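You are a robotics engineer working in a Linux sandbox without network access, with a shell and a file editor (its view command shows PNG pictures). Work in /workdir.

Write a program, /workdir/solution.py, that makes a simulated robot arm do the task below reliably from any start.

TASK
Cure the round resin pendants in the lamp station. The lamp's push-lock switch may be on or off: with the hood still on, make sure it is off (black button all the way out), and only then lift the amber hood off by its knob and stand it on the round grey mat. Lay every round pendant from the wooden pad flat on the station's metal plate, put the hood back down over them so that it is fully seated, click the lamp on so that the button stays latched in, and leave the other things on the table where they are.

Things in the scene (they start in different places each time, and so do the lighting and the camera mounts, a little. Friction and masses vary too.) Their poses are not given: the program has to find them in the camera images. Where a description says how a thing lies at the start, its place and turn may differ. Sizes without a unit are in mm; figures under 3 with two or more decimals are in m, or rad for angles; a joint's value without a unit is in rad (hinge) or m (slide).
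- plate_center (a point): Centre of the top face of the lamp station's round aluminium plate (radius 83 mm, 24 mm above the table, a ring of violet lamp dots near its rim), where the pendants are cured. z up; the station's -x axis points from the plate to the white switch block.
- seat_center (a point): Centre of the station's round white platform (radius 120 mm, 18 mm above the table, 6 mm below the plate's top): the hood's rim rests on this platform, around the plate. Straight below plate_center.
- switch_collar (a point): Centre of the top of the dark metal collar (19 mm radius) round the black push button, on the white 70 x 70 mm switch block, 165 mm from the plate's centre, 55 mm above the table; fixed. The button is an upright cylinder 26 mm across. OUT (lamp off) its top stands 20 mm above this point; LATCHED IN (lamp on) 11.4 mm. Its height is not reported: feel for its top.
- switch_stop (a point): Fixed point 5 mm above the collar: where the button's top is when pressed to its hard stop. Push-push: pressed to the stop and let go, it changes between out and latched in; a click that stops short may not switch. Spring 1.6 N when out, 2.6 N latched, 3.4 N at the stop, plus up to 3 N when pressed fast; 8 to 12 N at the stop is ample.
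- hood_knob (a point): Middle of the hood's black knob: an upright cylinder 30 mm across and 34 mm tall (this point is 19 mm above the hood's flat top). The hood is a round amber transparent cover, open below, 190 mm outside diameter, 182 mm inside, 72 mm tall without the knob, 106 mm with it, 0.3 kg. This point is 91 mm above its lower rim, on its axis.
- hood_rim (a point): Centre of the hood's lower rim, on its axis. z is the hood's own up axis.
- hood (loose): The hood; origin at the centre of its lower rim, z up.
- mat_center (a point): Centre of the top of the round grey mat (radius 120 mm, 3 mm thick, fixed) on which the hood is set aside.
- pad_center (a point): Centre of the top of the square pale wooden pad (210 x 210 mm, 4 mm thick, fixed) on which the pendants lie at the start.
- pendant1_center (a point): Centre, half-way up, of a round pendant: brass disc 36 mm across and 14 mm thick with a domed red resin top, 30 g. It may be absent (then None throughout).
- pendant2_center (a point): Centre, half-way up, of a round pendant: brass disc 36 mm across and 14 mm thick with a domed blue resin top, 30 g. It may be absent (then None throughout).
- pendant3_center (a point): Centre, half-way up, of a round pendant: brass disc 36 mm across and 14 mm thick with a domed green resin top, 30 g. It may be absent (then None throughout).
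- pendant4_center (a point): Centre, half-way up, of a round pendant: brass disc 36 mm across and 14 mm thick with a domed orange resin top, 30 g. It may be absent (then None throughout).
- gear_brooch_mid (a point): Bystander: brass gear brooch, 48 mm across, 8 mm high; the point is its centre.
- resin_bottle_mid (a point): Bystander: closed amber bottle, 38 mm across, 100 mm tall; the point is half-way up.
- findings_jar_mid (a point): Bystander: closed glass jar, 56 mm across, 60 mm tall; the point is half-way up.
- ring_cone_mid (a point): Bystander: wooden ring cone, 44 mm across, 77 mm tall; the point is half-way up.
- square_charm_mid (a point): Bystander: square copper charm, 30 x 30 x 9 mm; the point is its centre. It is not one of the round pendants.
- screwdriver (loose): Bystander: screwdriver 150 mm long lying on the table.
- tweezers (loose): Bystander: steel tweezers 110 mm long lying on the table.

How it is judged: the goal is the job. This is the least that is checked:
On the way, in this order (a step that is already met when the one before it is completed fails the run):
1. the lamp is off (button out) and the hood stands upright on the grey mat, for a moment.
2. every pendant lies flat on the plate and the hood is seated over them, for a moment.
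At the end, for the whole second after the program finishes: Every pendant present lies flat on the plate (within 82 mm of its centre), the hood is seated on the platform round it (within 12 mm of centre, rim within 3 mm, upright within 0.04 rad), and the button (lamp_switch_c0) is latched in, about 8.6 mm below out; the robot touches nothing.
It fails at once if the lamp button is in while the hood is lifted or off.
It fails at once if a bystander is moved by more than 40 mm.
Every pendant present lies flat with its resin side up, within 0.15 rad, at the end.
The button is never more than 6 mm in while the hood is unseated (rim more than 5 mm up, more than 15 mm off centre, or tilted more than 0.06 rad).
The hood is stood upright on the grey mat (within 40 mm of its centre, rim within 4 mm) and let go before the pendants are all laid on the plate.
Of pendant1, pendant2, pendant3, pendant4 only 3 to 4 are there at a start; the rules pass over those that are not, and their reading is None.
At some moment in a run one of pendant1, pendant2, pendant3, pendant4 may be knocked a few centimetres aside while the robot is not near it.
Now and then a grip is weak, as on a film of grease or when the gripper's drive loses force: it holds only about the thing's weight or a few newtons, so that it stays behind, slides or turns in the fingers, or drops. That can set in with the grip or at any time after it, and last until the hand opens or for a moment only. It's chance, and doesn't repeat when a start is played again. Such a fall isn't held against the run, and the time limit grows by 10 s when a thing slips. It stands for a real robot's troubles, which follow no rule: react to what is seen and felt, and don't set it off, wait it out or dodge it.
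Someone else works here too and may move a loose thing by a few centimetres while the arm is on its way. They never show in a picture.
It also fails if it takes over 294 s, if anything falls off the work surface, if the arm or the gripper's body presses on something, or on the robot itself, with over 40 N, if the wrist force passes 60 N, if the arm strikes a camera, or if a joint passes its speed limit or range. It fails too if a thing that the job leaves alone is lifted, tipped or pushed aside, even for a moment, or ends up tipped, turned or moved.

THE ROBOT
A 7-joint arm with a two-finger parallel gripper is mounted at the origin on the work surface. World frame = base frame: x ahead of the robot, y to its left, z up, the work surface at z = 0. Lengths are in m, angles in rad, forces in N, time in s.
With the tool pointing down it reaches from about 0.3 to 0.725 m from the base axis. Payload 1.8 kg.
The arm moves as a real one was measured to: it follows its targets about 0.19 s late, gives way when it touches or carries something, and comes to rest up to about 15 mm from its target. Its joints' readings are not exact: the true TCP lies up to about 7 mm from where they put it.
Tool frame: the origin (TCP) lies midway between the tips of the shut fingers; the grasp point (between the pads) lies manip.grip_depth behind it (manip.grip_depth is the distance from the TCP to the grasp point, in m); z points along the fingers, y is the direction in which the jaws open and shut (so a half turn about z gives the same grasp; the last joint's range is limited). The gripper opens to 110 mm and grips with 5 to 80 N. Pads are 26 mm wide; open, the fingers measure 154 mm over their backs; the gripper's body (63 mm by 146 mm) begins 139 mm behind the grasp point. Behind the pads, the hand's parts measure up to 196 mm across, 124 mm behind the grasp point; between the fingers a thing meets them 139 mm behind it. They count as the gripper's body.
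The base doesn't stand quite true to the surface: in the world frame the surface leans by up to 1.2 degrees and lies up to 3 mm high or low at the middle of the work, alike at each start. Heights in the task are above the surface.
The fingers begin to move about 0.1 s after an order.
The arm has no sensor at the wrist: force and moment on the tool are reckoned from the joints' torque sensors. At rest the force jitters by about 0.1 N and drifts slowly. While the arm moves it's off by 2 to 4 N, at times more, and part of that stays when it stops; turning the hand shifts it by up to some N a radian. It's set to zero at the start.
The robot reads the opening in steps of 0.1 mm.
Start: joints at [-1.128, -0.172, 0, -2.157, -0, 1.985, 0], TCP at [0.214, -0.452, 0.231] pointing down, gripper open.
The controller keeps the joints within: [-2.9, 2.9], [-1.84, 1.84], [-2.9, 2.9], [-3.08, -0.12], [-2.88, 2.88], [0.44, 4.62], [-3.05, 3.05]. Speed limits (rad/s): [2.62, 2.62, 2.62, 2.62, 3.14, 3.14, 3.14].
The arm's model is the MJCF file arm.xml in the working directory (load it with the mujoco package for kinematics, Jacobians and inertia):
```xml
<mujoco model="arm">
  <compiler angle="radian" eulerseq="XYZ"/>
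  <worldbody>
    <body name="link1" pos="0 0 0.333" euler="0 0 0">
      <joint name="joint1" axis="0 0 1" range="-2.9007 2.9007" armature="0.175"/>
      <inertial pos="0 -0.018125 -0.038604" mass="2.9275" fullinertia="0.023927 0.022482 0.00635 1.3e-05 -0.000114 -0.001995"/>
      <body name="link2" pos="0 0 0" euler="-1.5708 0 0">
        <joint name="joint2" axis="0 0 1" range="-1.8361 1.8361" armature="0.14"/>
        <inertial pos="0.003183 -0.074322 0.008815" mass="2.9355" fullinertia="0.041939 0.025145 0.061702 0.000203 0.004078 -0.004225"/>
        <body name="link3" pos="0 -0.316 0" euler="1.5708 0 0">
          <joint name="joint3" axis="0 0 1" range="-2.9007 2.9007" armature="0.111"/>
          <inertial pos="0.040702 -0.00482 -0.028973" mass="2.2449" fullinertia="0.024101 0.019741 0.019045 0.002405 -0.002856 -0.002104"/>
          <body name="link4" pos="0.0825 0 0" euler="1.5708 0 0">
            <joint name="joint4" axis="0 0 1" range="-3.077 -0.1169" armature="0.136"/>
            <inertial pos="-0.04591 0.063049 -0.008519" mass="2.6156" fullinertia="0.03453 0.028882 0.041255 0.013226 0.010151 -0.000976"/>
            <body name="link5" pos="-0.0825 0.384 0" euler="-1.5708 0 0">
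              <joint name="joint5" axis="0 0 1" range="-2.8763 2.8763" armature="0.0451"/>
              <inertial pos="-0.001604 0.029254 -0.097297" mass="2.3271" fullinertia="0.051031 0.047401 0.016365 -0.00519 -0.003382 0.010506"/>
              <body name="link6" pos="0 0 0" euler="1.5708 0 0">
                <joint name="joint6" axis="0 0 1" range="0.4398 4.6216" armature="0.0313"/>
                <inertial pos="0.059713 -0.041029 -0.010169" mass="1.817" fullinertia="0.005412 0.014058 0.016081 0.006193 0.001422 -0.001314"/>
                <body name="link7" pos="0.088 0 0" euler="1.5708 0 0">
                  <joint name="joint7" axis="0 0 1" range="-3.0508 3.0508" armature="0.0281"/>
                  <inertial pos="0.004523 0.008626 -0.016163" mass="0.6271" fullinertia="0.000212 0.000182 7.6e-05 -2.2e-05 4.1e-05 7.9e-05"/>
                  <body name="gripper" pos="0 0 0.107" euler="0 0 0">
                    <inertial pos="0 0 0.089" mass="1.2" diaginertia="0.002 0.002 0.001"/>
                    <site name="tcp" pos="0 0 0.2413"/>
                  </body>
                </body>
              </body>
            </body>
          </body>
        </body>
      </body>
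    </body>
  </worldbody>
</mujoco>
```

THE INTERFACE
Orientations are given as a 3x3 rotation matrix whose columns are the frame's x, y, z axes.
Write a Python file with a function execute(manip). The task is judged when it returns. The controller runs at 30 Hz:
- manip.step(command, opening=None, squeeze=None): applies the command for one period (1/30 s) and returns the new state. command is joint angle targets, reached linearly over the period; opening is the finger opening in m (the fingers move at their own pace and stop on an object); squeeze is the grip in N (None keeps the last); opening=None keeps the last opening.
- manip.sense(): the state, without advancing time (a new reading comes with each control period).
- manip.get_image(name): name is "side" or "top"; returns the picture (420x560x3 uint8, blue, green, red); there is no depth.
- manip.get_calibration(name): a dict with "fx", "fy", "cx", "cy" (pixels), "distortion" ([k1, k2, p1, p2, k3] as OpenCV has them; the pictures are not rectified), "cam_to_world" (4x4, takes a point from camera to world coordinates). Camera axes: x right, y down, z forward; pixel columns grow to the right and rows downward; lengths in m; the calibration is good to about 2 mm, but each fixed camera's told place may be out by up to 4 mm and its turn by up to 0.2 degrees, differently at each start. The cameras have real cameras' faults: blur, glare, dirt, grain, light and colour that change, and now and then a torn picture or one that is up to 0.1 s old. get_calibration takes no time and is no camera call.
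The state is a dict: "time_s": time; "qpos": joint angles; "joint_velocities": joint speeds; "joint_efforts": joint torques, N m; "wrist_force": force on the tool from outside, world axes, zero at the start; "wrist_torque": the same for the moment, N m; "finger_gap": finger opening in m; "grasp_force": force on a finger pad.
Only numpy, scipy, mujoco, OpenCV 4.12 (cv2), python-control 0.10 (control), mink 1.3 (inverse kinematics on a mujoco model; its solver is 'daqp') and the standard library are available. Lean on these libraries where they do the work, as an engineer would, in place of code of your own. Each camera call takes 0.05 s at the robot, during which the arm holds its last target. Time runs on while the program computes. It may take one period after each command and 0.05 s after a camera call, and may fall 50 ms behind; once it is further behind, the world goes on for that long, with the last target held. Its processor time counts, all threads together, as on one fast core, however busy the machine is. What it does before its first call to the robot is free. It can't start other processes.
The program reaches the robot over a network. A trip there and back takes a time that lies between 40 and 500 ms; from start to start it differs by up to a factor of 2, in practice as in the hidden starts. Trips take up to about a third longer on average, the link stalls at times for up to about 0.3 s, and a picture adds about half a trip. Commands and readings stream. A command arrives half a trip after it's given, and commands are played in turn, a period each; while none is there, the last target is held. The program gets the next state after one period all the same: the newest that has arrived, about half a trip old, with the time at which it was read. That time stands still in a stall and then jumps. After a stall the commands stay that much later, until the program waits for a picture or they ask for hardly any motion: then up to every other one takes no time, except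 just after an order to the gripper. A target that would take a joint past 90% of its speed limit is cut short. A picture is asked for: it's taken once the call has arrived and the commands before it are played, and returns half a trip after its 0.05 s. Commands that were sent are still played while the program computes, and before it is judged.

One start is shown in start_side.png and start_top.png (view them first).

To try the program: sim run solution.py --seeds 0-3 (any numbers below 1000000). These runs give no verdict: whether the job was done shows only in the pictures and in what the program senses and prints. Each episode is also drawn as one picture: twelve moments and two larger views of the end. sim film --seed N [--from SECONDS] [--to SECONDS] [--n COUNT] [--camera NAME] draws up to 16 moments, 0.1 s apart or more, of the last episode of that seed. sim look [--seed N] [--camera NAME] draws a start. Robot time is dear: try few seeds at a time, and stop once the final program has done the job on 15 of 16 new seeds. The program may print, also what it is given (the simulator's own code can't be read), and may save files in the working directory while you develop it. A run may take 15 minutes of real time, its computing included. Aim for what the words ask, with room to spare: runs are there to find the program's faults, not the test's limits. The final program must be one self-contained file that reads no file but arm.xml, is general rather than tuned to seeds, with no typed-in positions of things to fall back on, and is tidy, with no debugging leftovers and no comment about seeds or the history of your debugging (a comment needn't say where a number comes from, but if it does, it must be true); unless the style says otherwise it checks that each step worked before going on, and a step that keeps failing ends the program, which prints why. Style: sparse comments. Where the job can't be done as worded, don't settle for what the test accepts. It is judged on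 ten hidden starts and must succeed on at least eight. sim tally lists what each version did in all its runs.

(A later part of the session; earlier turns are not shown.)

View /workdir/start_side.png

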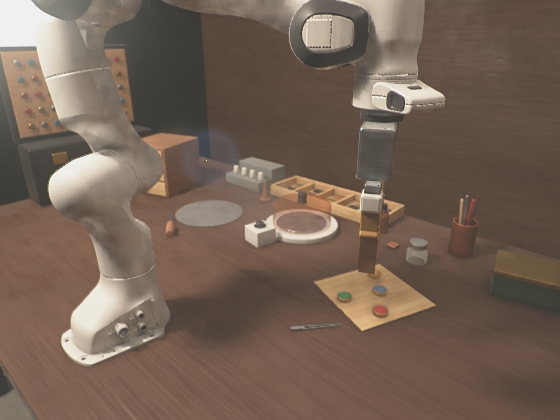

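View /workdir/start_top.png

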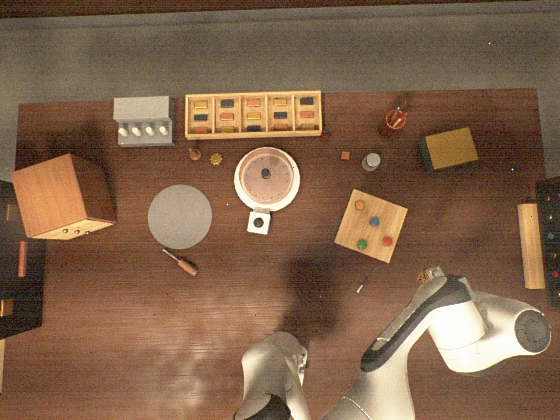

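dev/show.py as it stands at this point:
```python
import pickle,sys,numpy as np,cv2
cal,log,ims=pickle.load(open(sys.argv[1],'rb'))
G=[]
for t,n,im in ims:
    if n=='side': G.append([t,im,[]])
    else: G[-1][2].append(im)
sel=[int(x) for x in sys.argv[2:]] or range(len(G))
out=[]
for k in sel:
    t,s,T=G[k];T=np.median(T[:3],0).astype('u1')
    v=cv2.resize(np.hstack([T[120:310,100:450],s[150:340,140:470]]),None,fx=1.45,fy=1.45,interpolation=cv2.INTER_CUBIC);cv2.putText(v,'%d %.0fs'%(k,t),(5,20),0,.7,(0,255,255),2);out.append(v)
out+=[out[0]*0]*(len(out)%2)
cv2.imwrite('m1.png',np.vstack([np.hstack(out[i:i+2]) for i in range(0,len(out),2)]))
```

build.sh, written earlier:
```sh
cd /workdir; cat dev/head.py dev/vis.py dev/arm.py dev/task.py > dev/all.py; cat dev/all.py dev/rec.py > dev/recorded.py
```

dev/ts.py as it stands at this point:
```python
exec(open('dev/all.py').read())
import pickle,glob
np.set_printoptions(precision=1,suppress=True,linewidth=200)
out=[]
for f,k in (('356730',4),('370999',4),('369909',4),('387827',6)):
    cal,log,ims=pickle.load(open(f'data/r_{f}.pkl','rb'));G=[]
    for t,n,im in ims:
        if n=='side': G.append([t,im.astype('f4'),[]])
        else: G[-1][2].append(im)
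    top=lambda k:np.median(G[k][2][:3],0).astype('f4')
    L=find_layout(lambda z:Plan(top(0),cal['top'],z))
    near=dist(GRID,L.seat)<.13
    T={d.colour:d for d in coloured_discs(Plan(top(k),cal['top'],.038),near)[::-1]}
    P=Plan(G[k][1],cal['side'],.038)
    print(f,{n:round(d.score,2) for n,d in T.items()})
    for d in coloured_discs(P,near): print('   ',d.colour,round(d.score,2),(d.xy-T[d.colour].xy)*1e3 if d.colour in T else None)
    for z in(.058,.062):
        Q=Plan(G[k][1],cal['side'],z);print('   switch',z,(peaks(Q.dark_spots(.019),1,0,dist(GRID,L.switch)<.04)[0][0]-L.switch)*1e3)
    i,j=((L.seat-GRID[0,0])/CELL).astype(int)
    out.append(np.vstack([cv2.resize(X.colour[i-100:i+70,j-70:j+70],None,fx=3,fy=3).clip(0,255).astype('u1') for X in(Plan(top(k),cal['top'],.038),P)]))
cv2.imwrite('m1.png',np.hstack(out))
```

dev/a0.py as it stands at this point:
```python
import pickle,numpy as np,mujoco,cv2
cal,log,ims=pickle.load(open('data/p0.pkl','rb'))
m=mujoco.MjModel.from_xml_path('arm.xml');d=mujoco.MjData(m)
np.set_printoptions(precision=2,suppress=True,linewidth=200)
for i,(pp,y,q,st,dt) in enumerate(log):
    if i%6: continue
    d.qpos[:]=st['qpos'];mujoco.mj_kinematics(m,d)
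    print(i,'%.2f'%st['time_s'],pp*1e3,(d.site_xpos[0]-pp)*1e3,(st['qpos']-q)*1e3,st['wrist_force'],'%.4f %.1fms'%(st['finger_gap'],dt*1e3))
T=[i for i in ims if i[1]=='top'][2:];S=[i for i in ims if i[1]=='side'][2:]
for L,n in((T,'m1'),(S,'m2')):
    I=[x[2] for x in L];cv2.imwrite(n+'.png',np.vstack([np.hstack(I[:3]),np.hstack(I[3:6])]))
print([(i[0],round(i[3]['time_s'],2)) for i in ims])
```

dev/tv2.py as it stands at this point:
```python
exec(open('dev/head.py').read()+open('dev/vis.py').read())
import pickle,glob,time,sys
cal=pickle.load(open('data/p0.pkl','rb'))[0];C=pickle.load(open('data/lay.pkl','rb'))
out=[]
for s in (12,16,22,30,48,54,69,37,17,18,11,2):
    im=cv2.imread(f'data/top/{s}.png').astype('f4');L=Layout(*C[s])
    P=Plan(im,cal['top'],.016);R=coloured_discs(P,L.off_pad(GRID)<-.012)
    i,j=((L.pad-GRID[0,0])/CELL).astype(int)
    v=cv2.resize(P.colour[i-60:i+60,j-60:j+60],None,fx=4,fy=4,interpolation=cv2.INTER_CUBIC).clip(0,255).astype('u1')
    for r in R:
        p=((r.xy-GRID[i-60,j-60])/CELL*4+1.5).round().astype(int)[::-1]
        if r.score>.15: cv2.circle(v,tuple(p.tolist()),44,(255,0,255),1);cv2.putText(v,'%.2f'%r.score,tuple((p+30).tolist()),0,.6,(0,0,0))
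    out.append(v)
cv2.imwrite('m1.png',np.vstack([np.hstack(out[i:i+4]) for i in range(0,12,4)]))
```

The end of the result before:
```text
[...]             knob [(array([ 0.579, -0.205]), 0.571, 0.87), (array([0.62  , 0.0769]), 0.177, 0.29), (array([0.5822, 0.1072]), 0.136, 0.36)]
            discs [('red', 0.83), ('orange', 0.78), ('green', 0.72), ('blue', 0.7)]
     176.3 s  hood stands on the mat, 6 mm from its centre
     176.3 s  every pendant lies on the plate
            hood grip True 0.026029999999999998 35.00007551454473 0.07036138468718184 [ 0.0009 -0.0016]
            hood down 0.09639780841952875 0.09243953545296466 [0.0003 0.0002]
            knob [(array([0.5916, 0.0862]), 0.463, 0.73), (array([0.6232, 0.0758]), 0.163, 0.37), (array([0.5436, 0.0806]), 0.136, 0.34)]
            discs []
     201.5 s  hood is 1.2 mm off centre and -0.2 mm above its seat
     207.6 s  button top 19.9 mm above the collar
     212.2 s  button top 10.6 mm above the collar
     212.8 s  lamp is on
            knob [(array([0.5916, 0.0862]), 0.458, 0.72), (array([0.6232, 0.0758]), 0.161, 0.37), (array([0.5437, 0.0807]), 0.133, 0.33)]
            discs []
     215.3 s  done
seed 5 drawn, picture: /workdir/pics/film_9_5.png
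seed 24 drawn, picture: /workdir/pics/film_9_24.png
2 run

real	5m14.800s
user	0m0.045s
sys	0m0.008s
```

```bash
cd /workdir; python3 dev/show.py data/r_361312.pkl 1 3 7 8; cp m1.png m2.png;  python3 dev/show.py data/r_353286.pkl 0 1 2 3 4 6; python3 -c "
import cv2,numpy as np;cv2.imwrite('m1.png',np.vstack([cv2.imread('m1.png'),cv2.imread('m2.png')]))"
```

View /workdir/m1.png

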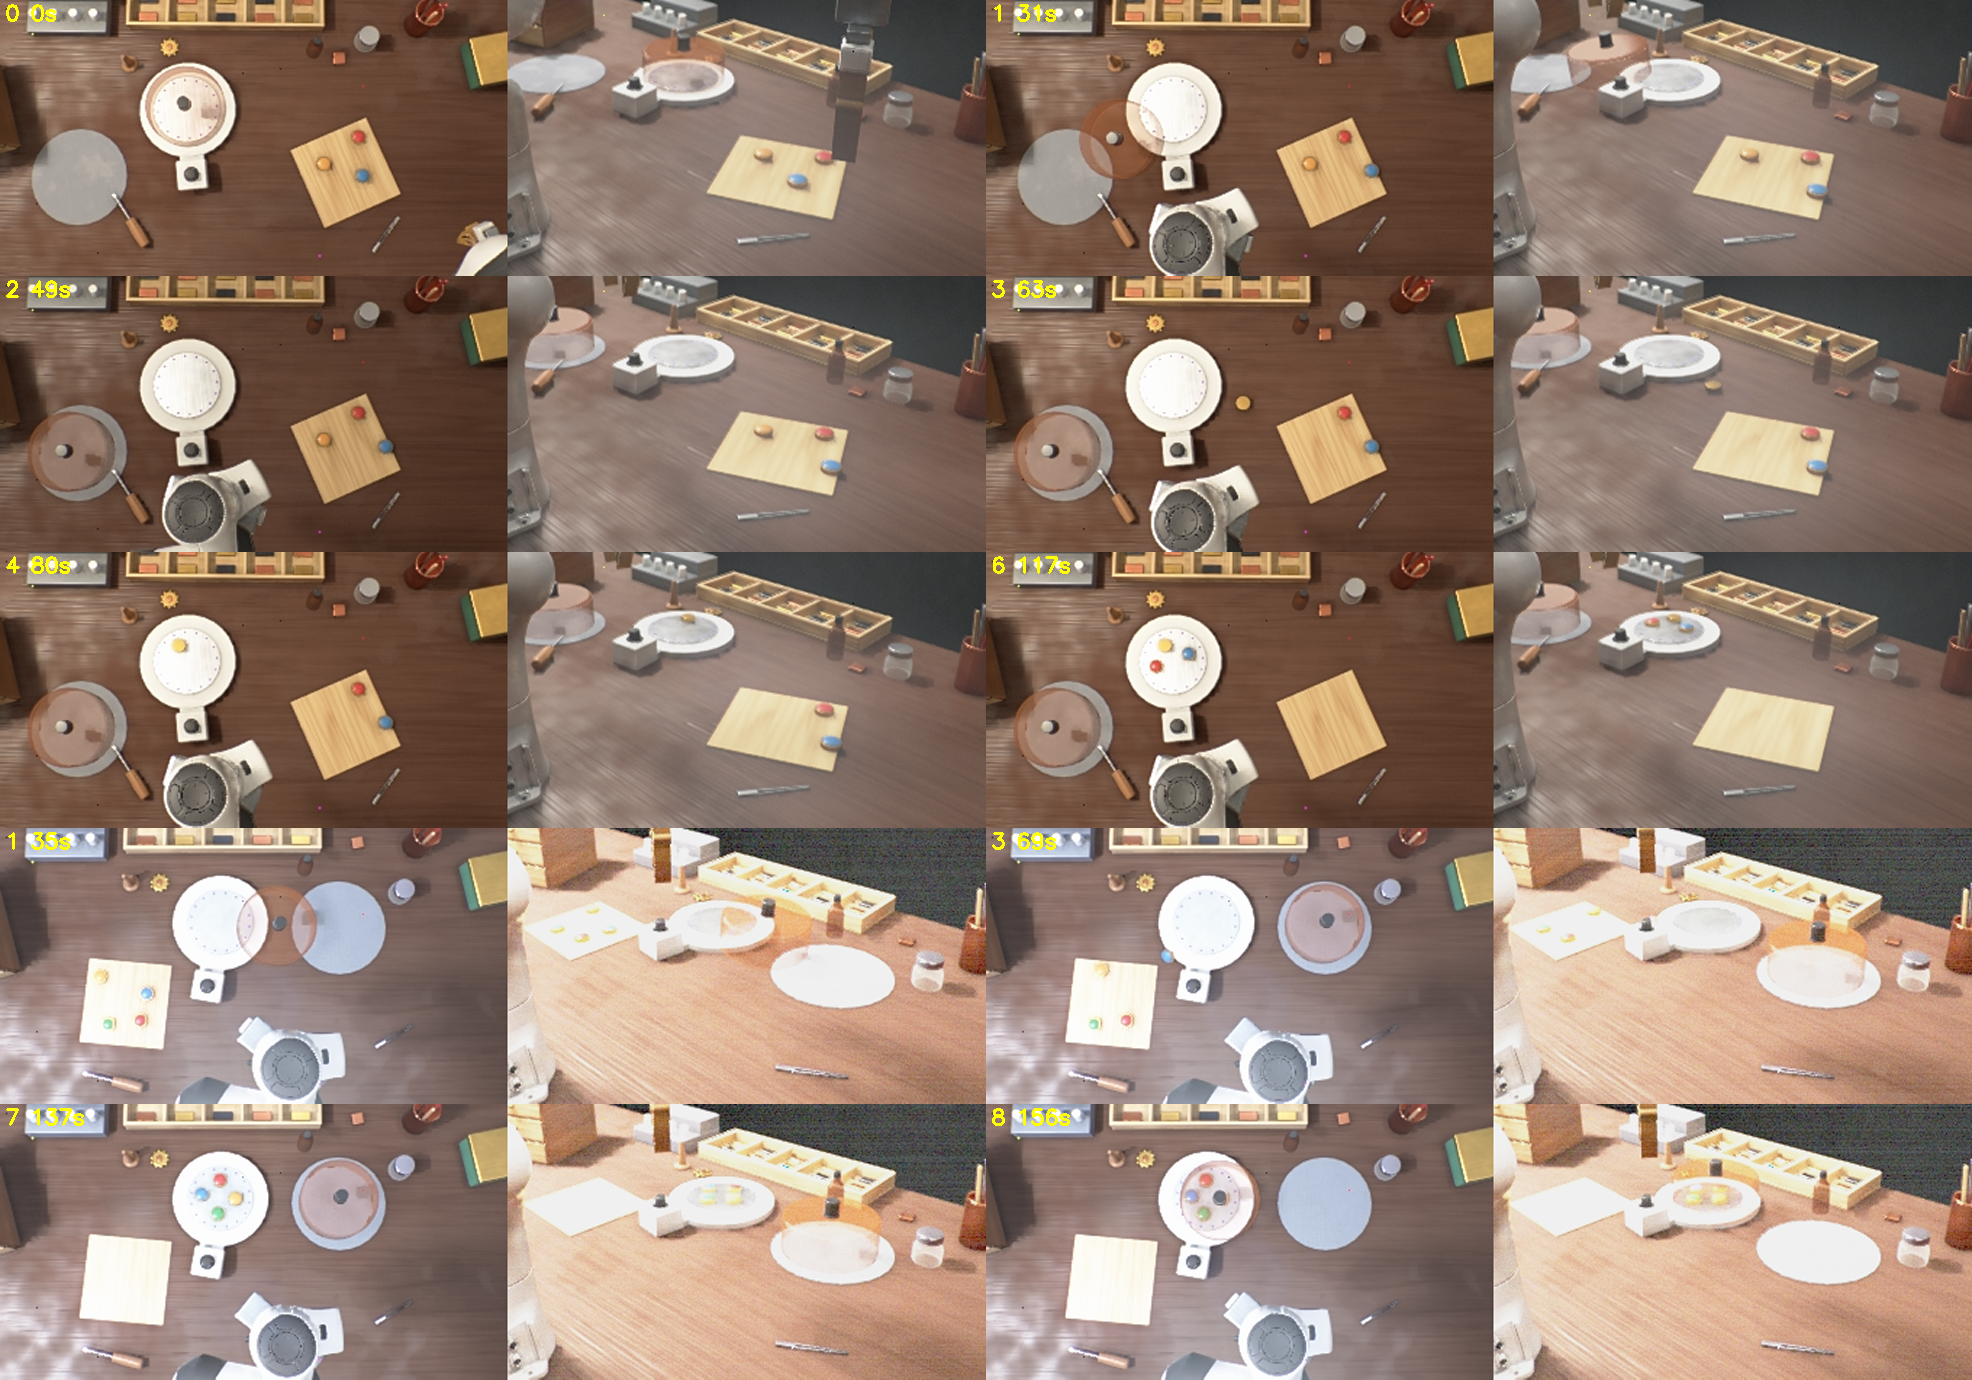

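```bash
cd /workdir; cat >> dev/vis.py <<'E'


def find_hood(plan_at, expected, base):
    """The hood's axis near where it is expected: a round knob in the middle of an amber disc. None if not seen."""
    body = blur(plan_at(base + 0.7 * HOOD_H).colour, 0.003)
    amber = tint(body) @ np.float32([-1, 0, 1])
    gx, gy = cv2.Sobel(amber, -1, 0, 1, scale=1 / 8), cv2.Sobel(amber, -1, 1, 0, scale=1 / 8)
    size = np.hypot(gx, gy) + 0.01
    x, y = kernel_grid(HOOD_R + 0.004)
    ring = np.exp(-0.5 * ((np.hypot(x, y) - HOOD_R) / 0.003) ** 2)
    ring /= -ring.sum() * HOOD_R
    outline = cv2.filter2D(gx / size, -1, ring * x) + cv2.filter2D(gy / size, -1, ring * y)
    knob = sum(plan_at(base + HOOD_H + z).circles(KNOB_D / 2) for z in (0, KNOB_H)) / 2
    score = np.maximum(knob, 0) * np.maximum(cv2.dilate(outline, np.ones((5, 5))) + 0.05, 0)
    found = peaks(score, 3, 0.02, dist(GRID, expected) < 0.1)
    print("        knob", [(np.round(xy, 4), round(v, 3), round(float(sample(knob, xy)), 2)) for xy, v in found])
    return found[0][0] if found and found[0][1] > 0.03 else None
E
sh dev/build.sh; cat > dev/th.py <<'E'
exec(open('dev/all.py').read())
import pickle,glob
np.set_printoptions(precision=4,suppress=True,linewidth=200)
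S,M=SEAT_Z,MAT_Z
cases={'356730':[(0,.555,.068,S),(1,.525,.396,M),(5,.555,.068,S)],'370999':[(0,.592,-.106,S),(1,.452,.316,M),(5,.592,-.106,S)],'369909':[(0,.598,-.066,S),(1,.399,-.356,M),(5,.598,-.066,S)],
'387827':[(0,.57,.028,S),(1,.56,-.333,M),(7,.57,.028,S)],'353286':[(0,.564,.172,S),(1,.478,.29,M),(2,.394,.438,M),(6,.394,.438,M),(6,.564,.172,S)],'361312':[(0,.59,.082,S),(1,.572,-.062,M),(2,.579,-.205,M),(7,.59,.082,S),(8,.577,.044,S),(10,.59,.082,S)]}
for f,cs in cases.items():
    cal,log,ims=pickle.load(open(f'data/r_{f}.pkl','rb'));G=[]
    for t,n,im in ims:
        if n=='side': G.append([])
        else: G[-1].append(im)
    top=lambda k:np.median(G[k][:3],0).astype('f4')
    print(f,'seat',find_layout(lambda z:Plan(top(0),cal['top'],z)).seat)
    for k,x,y,b in cs:
        print(k,end='');find_hood(lambda z:Plan(top(k),cal['top'],z),np.array([x,y]),b)
cal=pickle.load(open('data/p0.pkl','rb'))[0];C=pickle.load(open('data/lay.pkl','rb'))
import io,contextlib,re
R=[]
for s in range(80):
    im=cv2.imread(f'data/top/{s}.png').astype('f4');o=io.StringIO()
    with contextlib.redirect_stdout(o): h=find_hood(lambda z:Plan(im,cal['top'],z),C[s][0],S)
    v=[float(x) for x in re.findall(r'\]\), ([\d.]+)',o.getvalue())]+[0]
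    R.append((v[0],v[1],s,*((h-C[s][0])*1e3 if h is not None else (99,99))))
R=np.array(sorted(R));print(R[:8],R[:,3:].mean(0),R[:,3:].std(0),abs(R[:,3:]).max(0))
E
python3 dev/th.py
```

```text
356730 seat [0.5552 0.0677]
0        knob [(array([0.5526, 0.0684]), 0.43, 0.66), (array([ 0.5883, -0.0256]), 0.009, 0.12), (array([ 0.6215, -0.0067]), 0.004, 0.09)]
1        knob [(array([0.5301, 0.4111]), 0.261, 0.59), (array([0.5644, 0.4278]), 0.016, 0.1), (array([0.5005, 0.4674]), 0.014, 0.11)]
5        knob [(array([0.5532, 0.0684]), 0.381, 0.59), (array([0.4789, 0.0246]), 0.013, 0.13), (array([0.4679, 0.0483]), 0.007, 0.14)]
370999 seat [ 0.5919 -0.1059]
0        knob [(array([ 0.5908, -0.1117]), 0.311, 0.65), (array([ 0.6693, -0.1184]), 0.022, 0.09), (array([ 0.5691, -0.1773]), 0.013, 0.09)]
1        knob [(array([0.455 , 0.3248]), 0.201, 0.52), (array([0.5079, 0.2558]), 0.024, 0.16), (array([0.5463, 0.2838]), 0.02, 0.11)]
5        knob [(array([ 0.5928, -0.1073]), 0.272, 0.6), (array([ 0.5665, -0.0627]), 0.042, 0.53), (array([ 0.5514, -0.1963]), 0.021, 0.12)]
369909 seat [ 0.6013 -0.0639]
0        knob [(array([ 0.6   , -0.0664]), 0.463, 0.81), (array([ 0.5428, -0.1481]), 0.025, 0.15), (array([ 0.5641, -0.1591]), 0.013, 0.09)]
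1        knob [(array([ 0.3995, -0.3614]), 0.343, 0.61), (array([ 0.37  , -0.4315]), 0.012, 0.15), (array([ 0.4633, -0.3634]), 0.011, 0.16)]
5        knob [(array([ 0.5977, -0.0645]), 0.408, 0.71), (array([ 0.5541, -0.0317]), 0.096, 0.74), (array([ 0.5647, -0.0977]), 0.032, 0.55)]
387827 seat [0.5697 0.0289]
0        knob [(array([0.5726, 0.0283]), 0.457, 0.8), (array([0.558 , 0.1218]), 0.02, 0.21), (array([0.5178, 0.1128]), 0.017, 0.17)]
1        knob [(array([ 0.5635, -0.3395]), 0.457, 0.67), (array([ 0.6408, -0.3458]), 0.014, 0.19), (array([ 0.6157, -0.2856]), 0.011, 0.2)]
7        knob [(array([0.5667, 0.0295]), 0.416, 0.79), (array([0.5173, 0.1128]), 0.031, 0.16), (array([0.5427, 0.0726]), 0.029, 0.19)]
353286 seat [0.5654 0.1767]
0        knob [(array([0.5652, 0.1735]), 0.54, 0.74), (array([0.5127, 0.1011]), 0.024, 0.24), (array([0.4882, 0.1629]), 0.016, 0.21)]
1        knob [(array([0.4843, 0.3054]), 0.31, 0.54), (array([0.4321, 0.326 ]), 0.048, 0.25), (array([0.5094, 0.2524]), 0.048, 0.29)]
2        knob [(array([0.3957, 0.4524]), 0.218, 0.49), (array([0.4559, 0.3961]), 0.026, 0.17), (array([0.2953, 0.4231]), 0.018, 0.15)]
6        knob [(array([0.3956, 0.4522]), 0.213, 0.49), (array([0.4557, 0.3957]), 0.026, 0.17), (array([0.3796, 0.4859]), 0.014, 0.11)]
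6        knob [(array([0.5334, 0.258 ]), 0.028, 0.17), (array([0.5528, 0.1642]), 0.026, 0.13), (array([0.6226, 0.2265]), 0.024, 0.13)]
361312 seat [0.594  0.0847]
0        knob [(array([0.5933, 0.0822]), 0.336, 0.79), (array([0.546 , 0.0081]), 0.019, 0.15), (array([0.5244, 0.0262]), 0.013, 0.13)]
1        knob [(array([ 0.5759, -0.0606]), 0.396, 0.62), (array([ 0.5216, -0.0002]), 0.067, 0.44), (array([ 0.5315, -0.1137]), 0.045, 0.35)]
2        knob [(array([ 0.5828, -0.2074]), 0.532, 0.68), (array([ 0.5928, -0.2574]), 0.025, 0.39), (array([ 0.5612, -0.1308]), 0.015, 0.13)]
7        knob [(array([ 0.6313, -0.0034]), 0.035, 0.19), (array([0.6722, 0.0585]), 0.029, 0.15), (array([0.6324, 0.1565]), 0.023, 0.13)]
8        knob [(array([0.5796, 0.0443]), 0.321, 0.81), (array([ 0.5235, -0.0038]), 0.055, 0.26), (array([ 0.6182, -0.0095]), 0.055, 0.42)]
10        knob [(array([0.5927, 0.0842]), 0.241, 0.55), (array([0.5803, 0.0056]), 0.039, 0.32), (array([0.5418, 0.0796]), 0.034, 0.59)]
[[ 0.174   0.015  56.     -2.7112  2.4086]
 [ 0.211   0.009  54.     -0.7503  3.7264]
 [ 0.259   0.007  11.     -4.6887 -0.6514]
 [ 0.281   0.028  69.     -2.156   3.9893]
 [ 0.285   0.018   9.     -1.895  -4.26  ]
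 [ 0.296   0.027  78.     -4.6048 -3.529 ]
 [ 0.297   0.025  58.     -1.8962  2.1279]
 [ 0.319   0.036  37.      0.14   -3.0626]] [-1.5869 -1.1927] [2.7927 2.7411] [8.832  7.8647]
```

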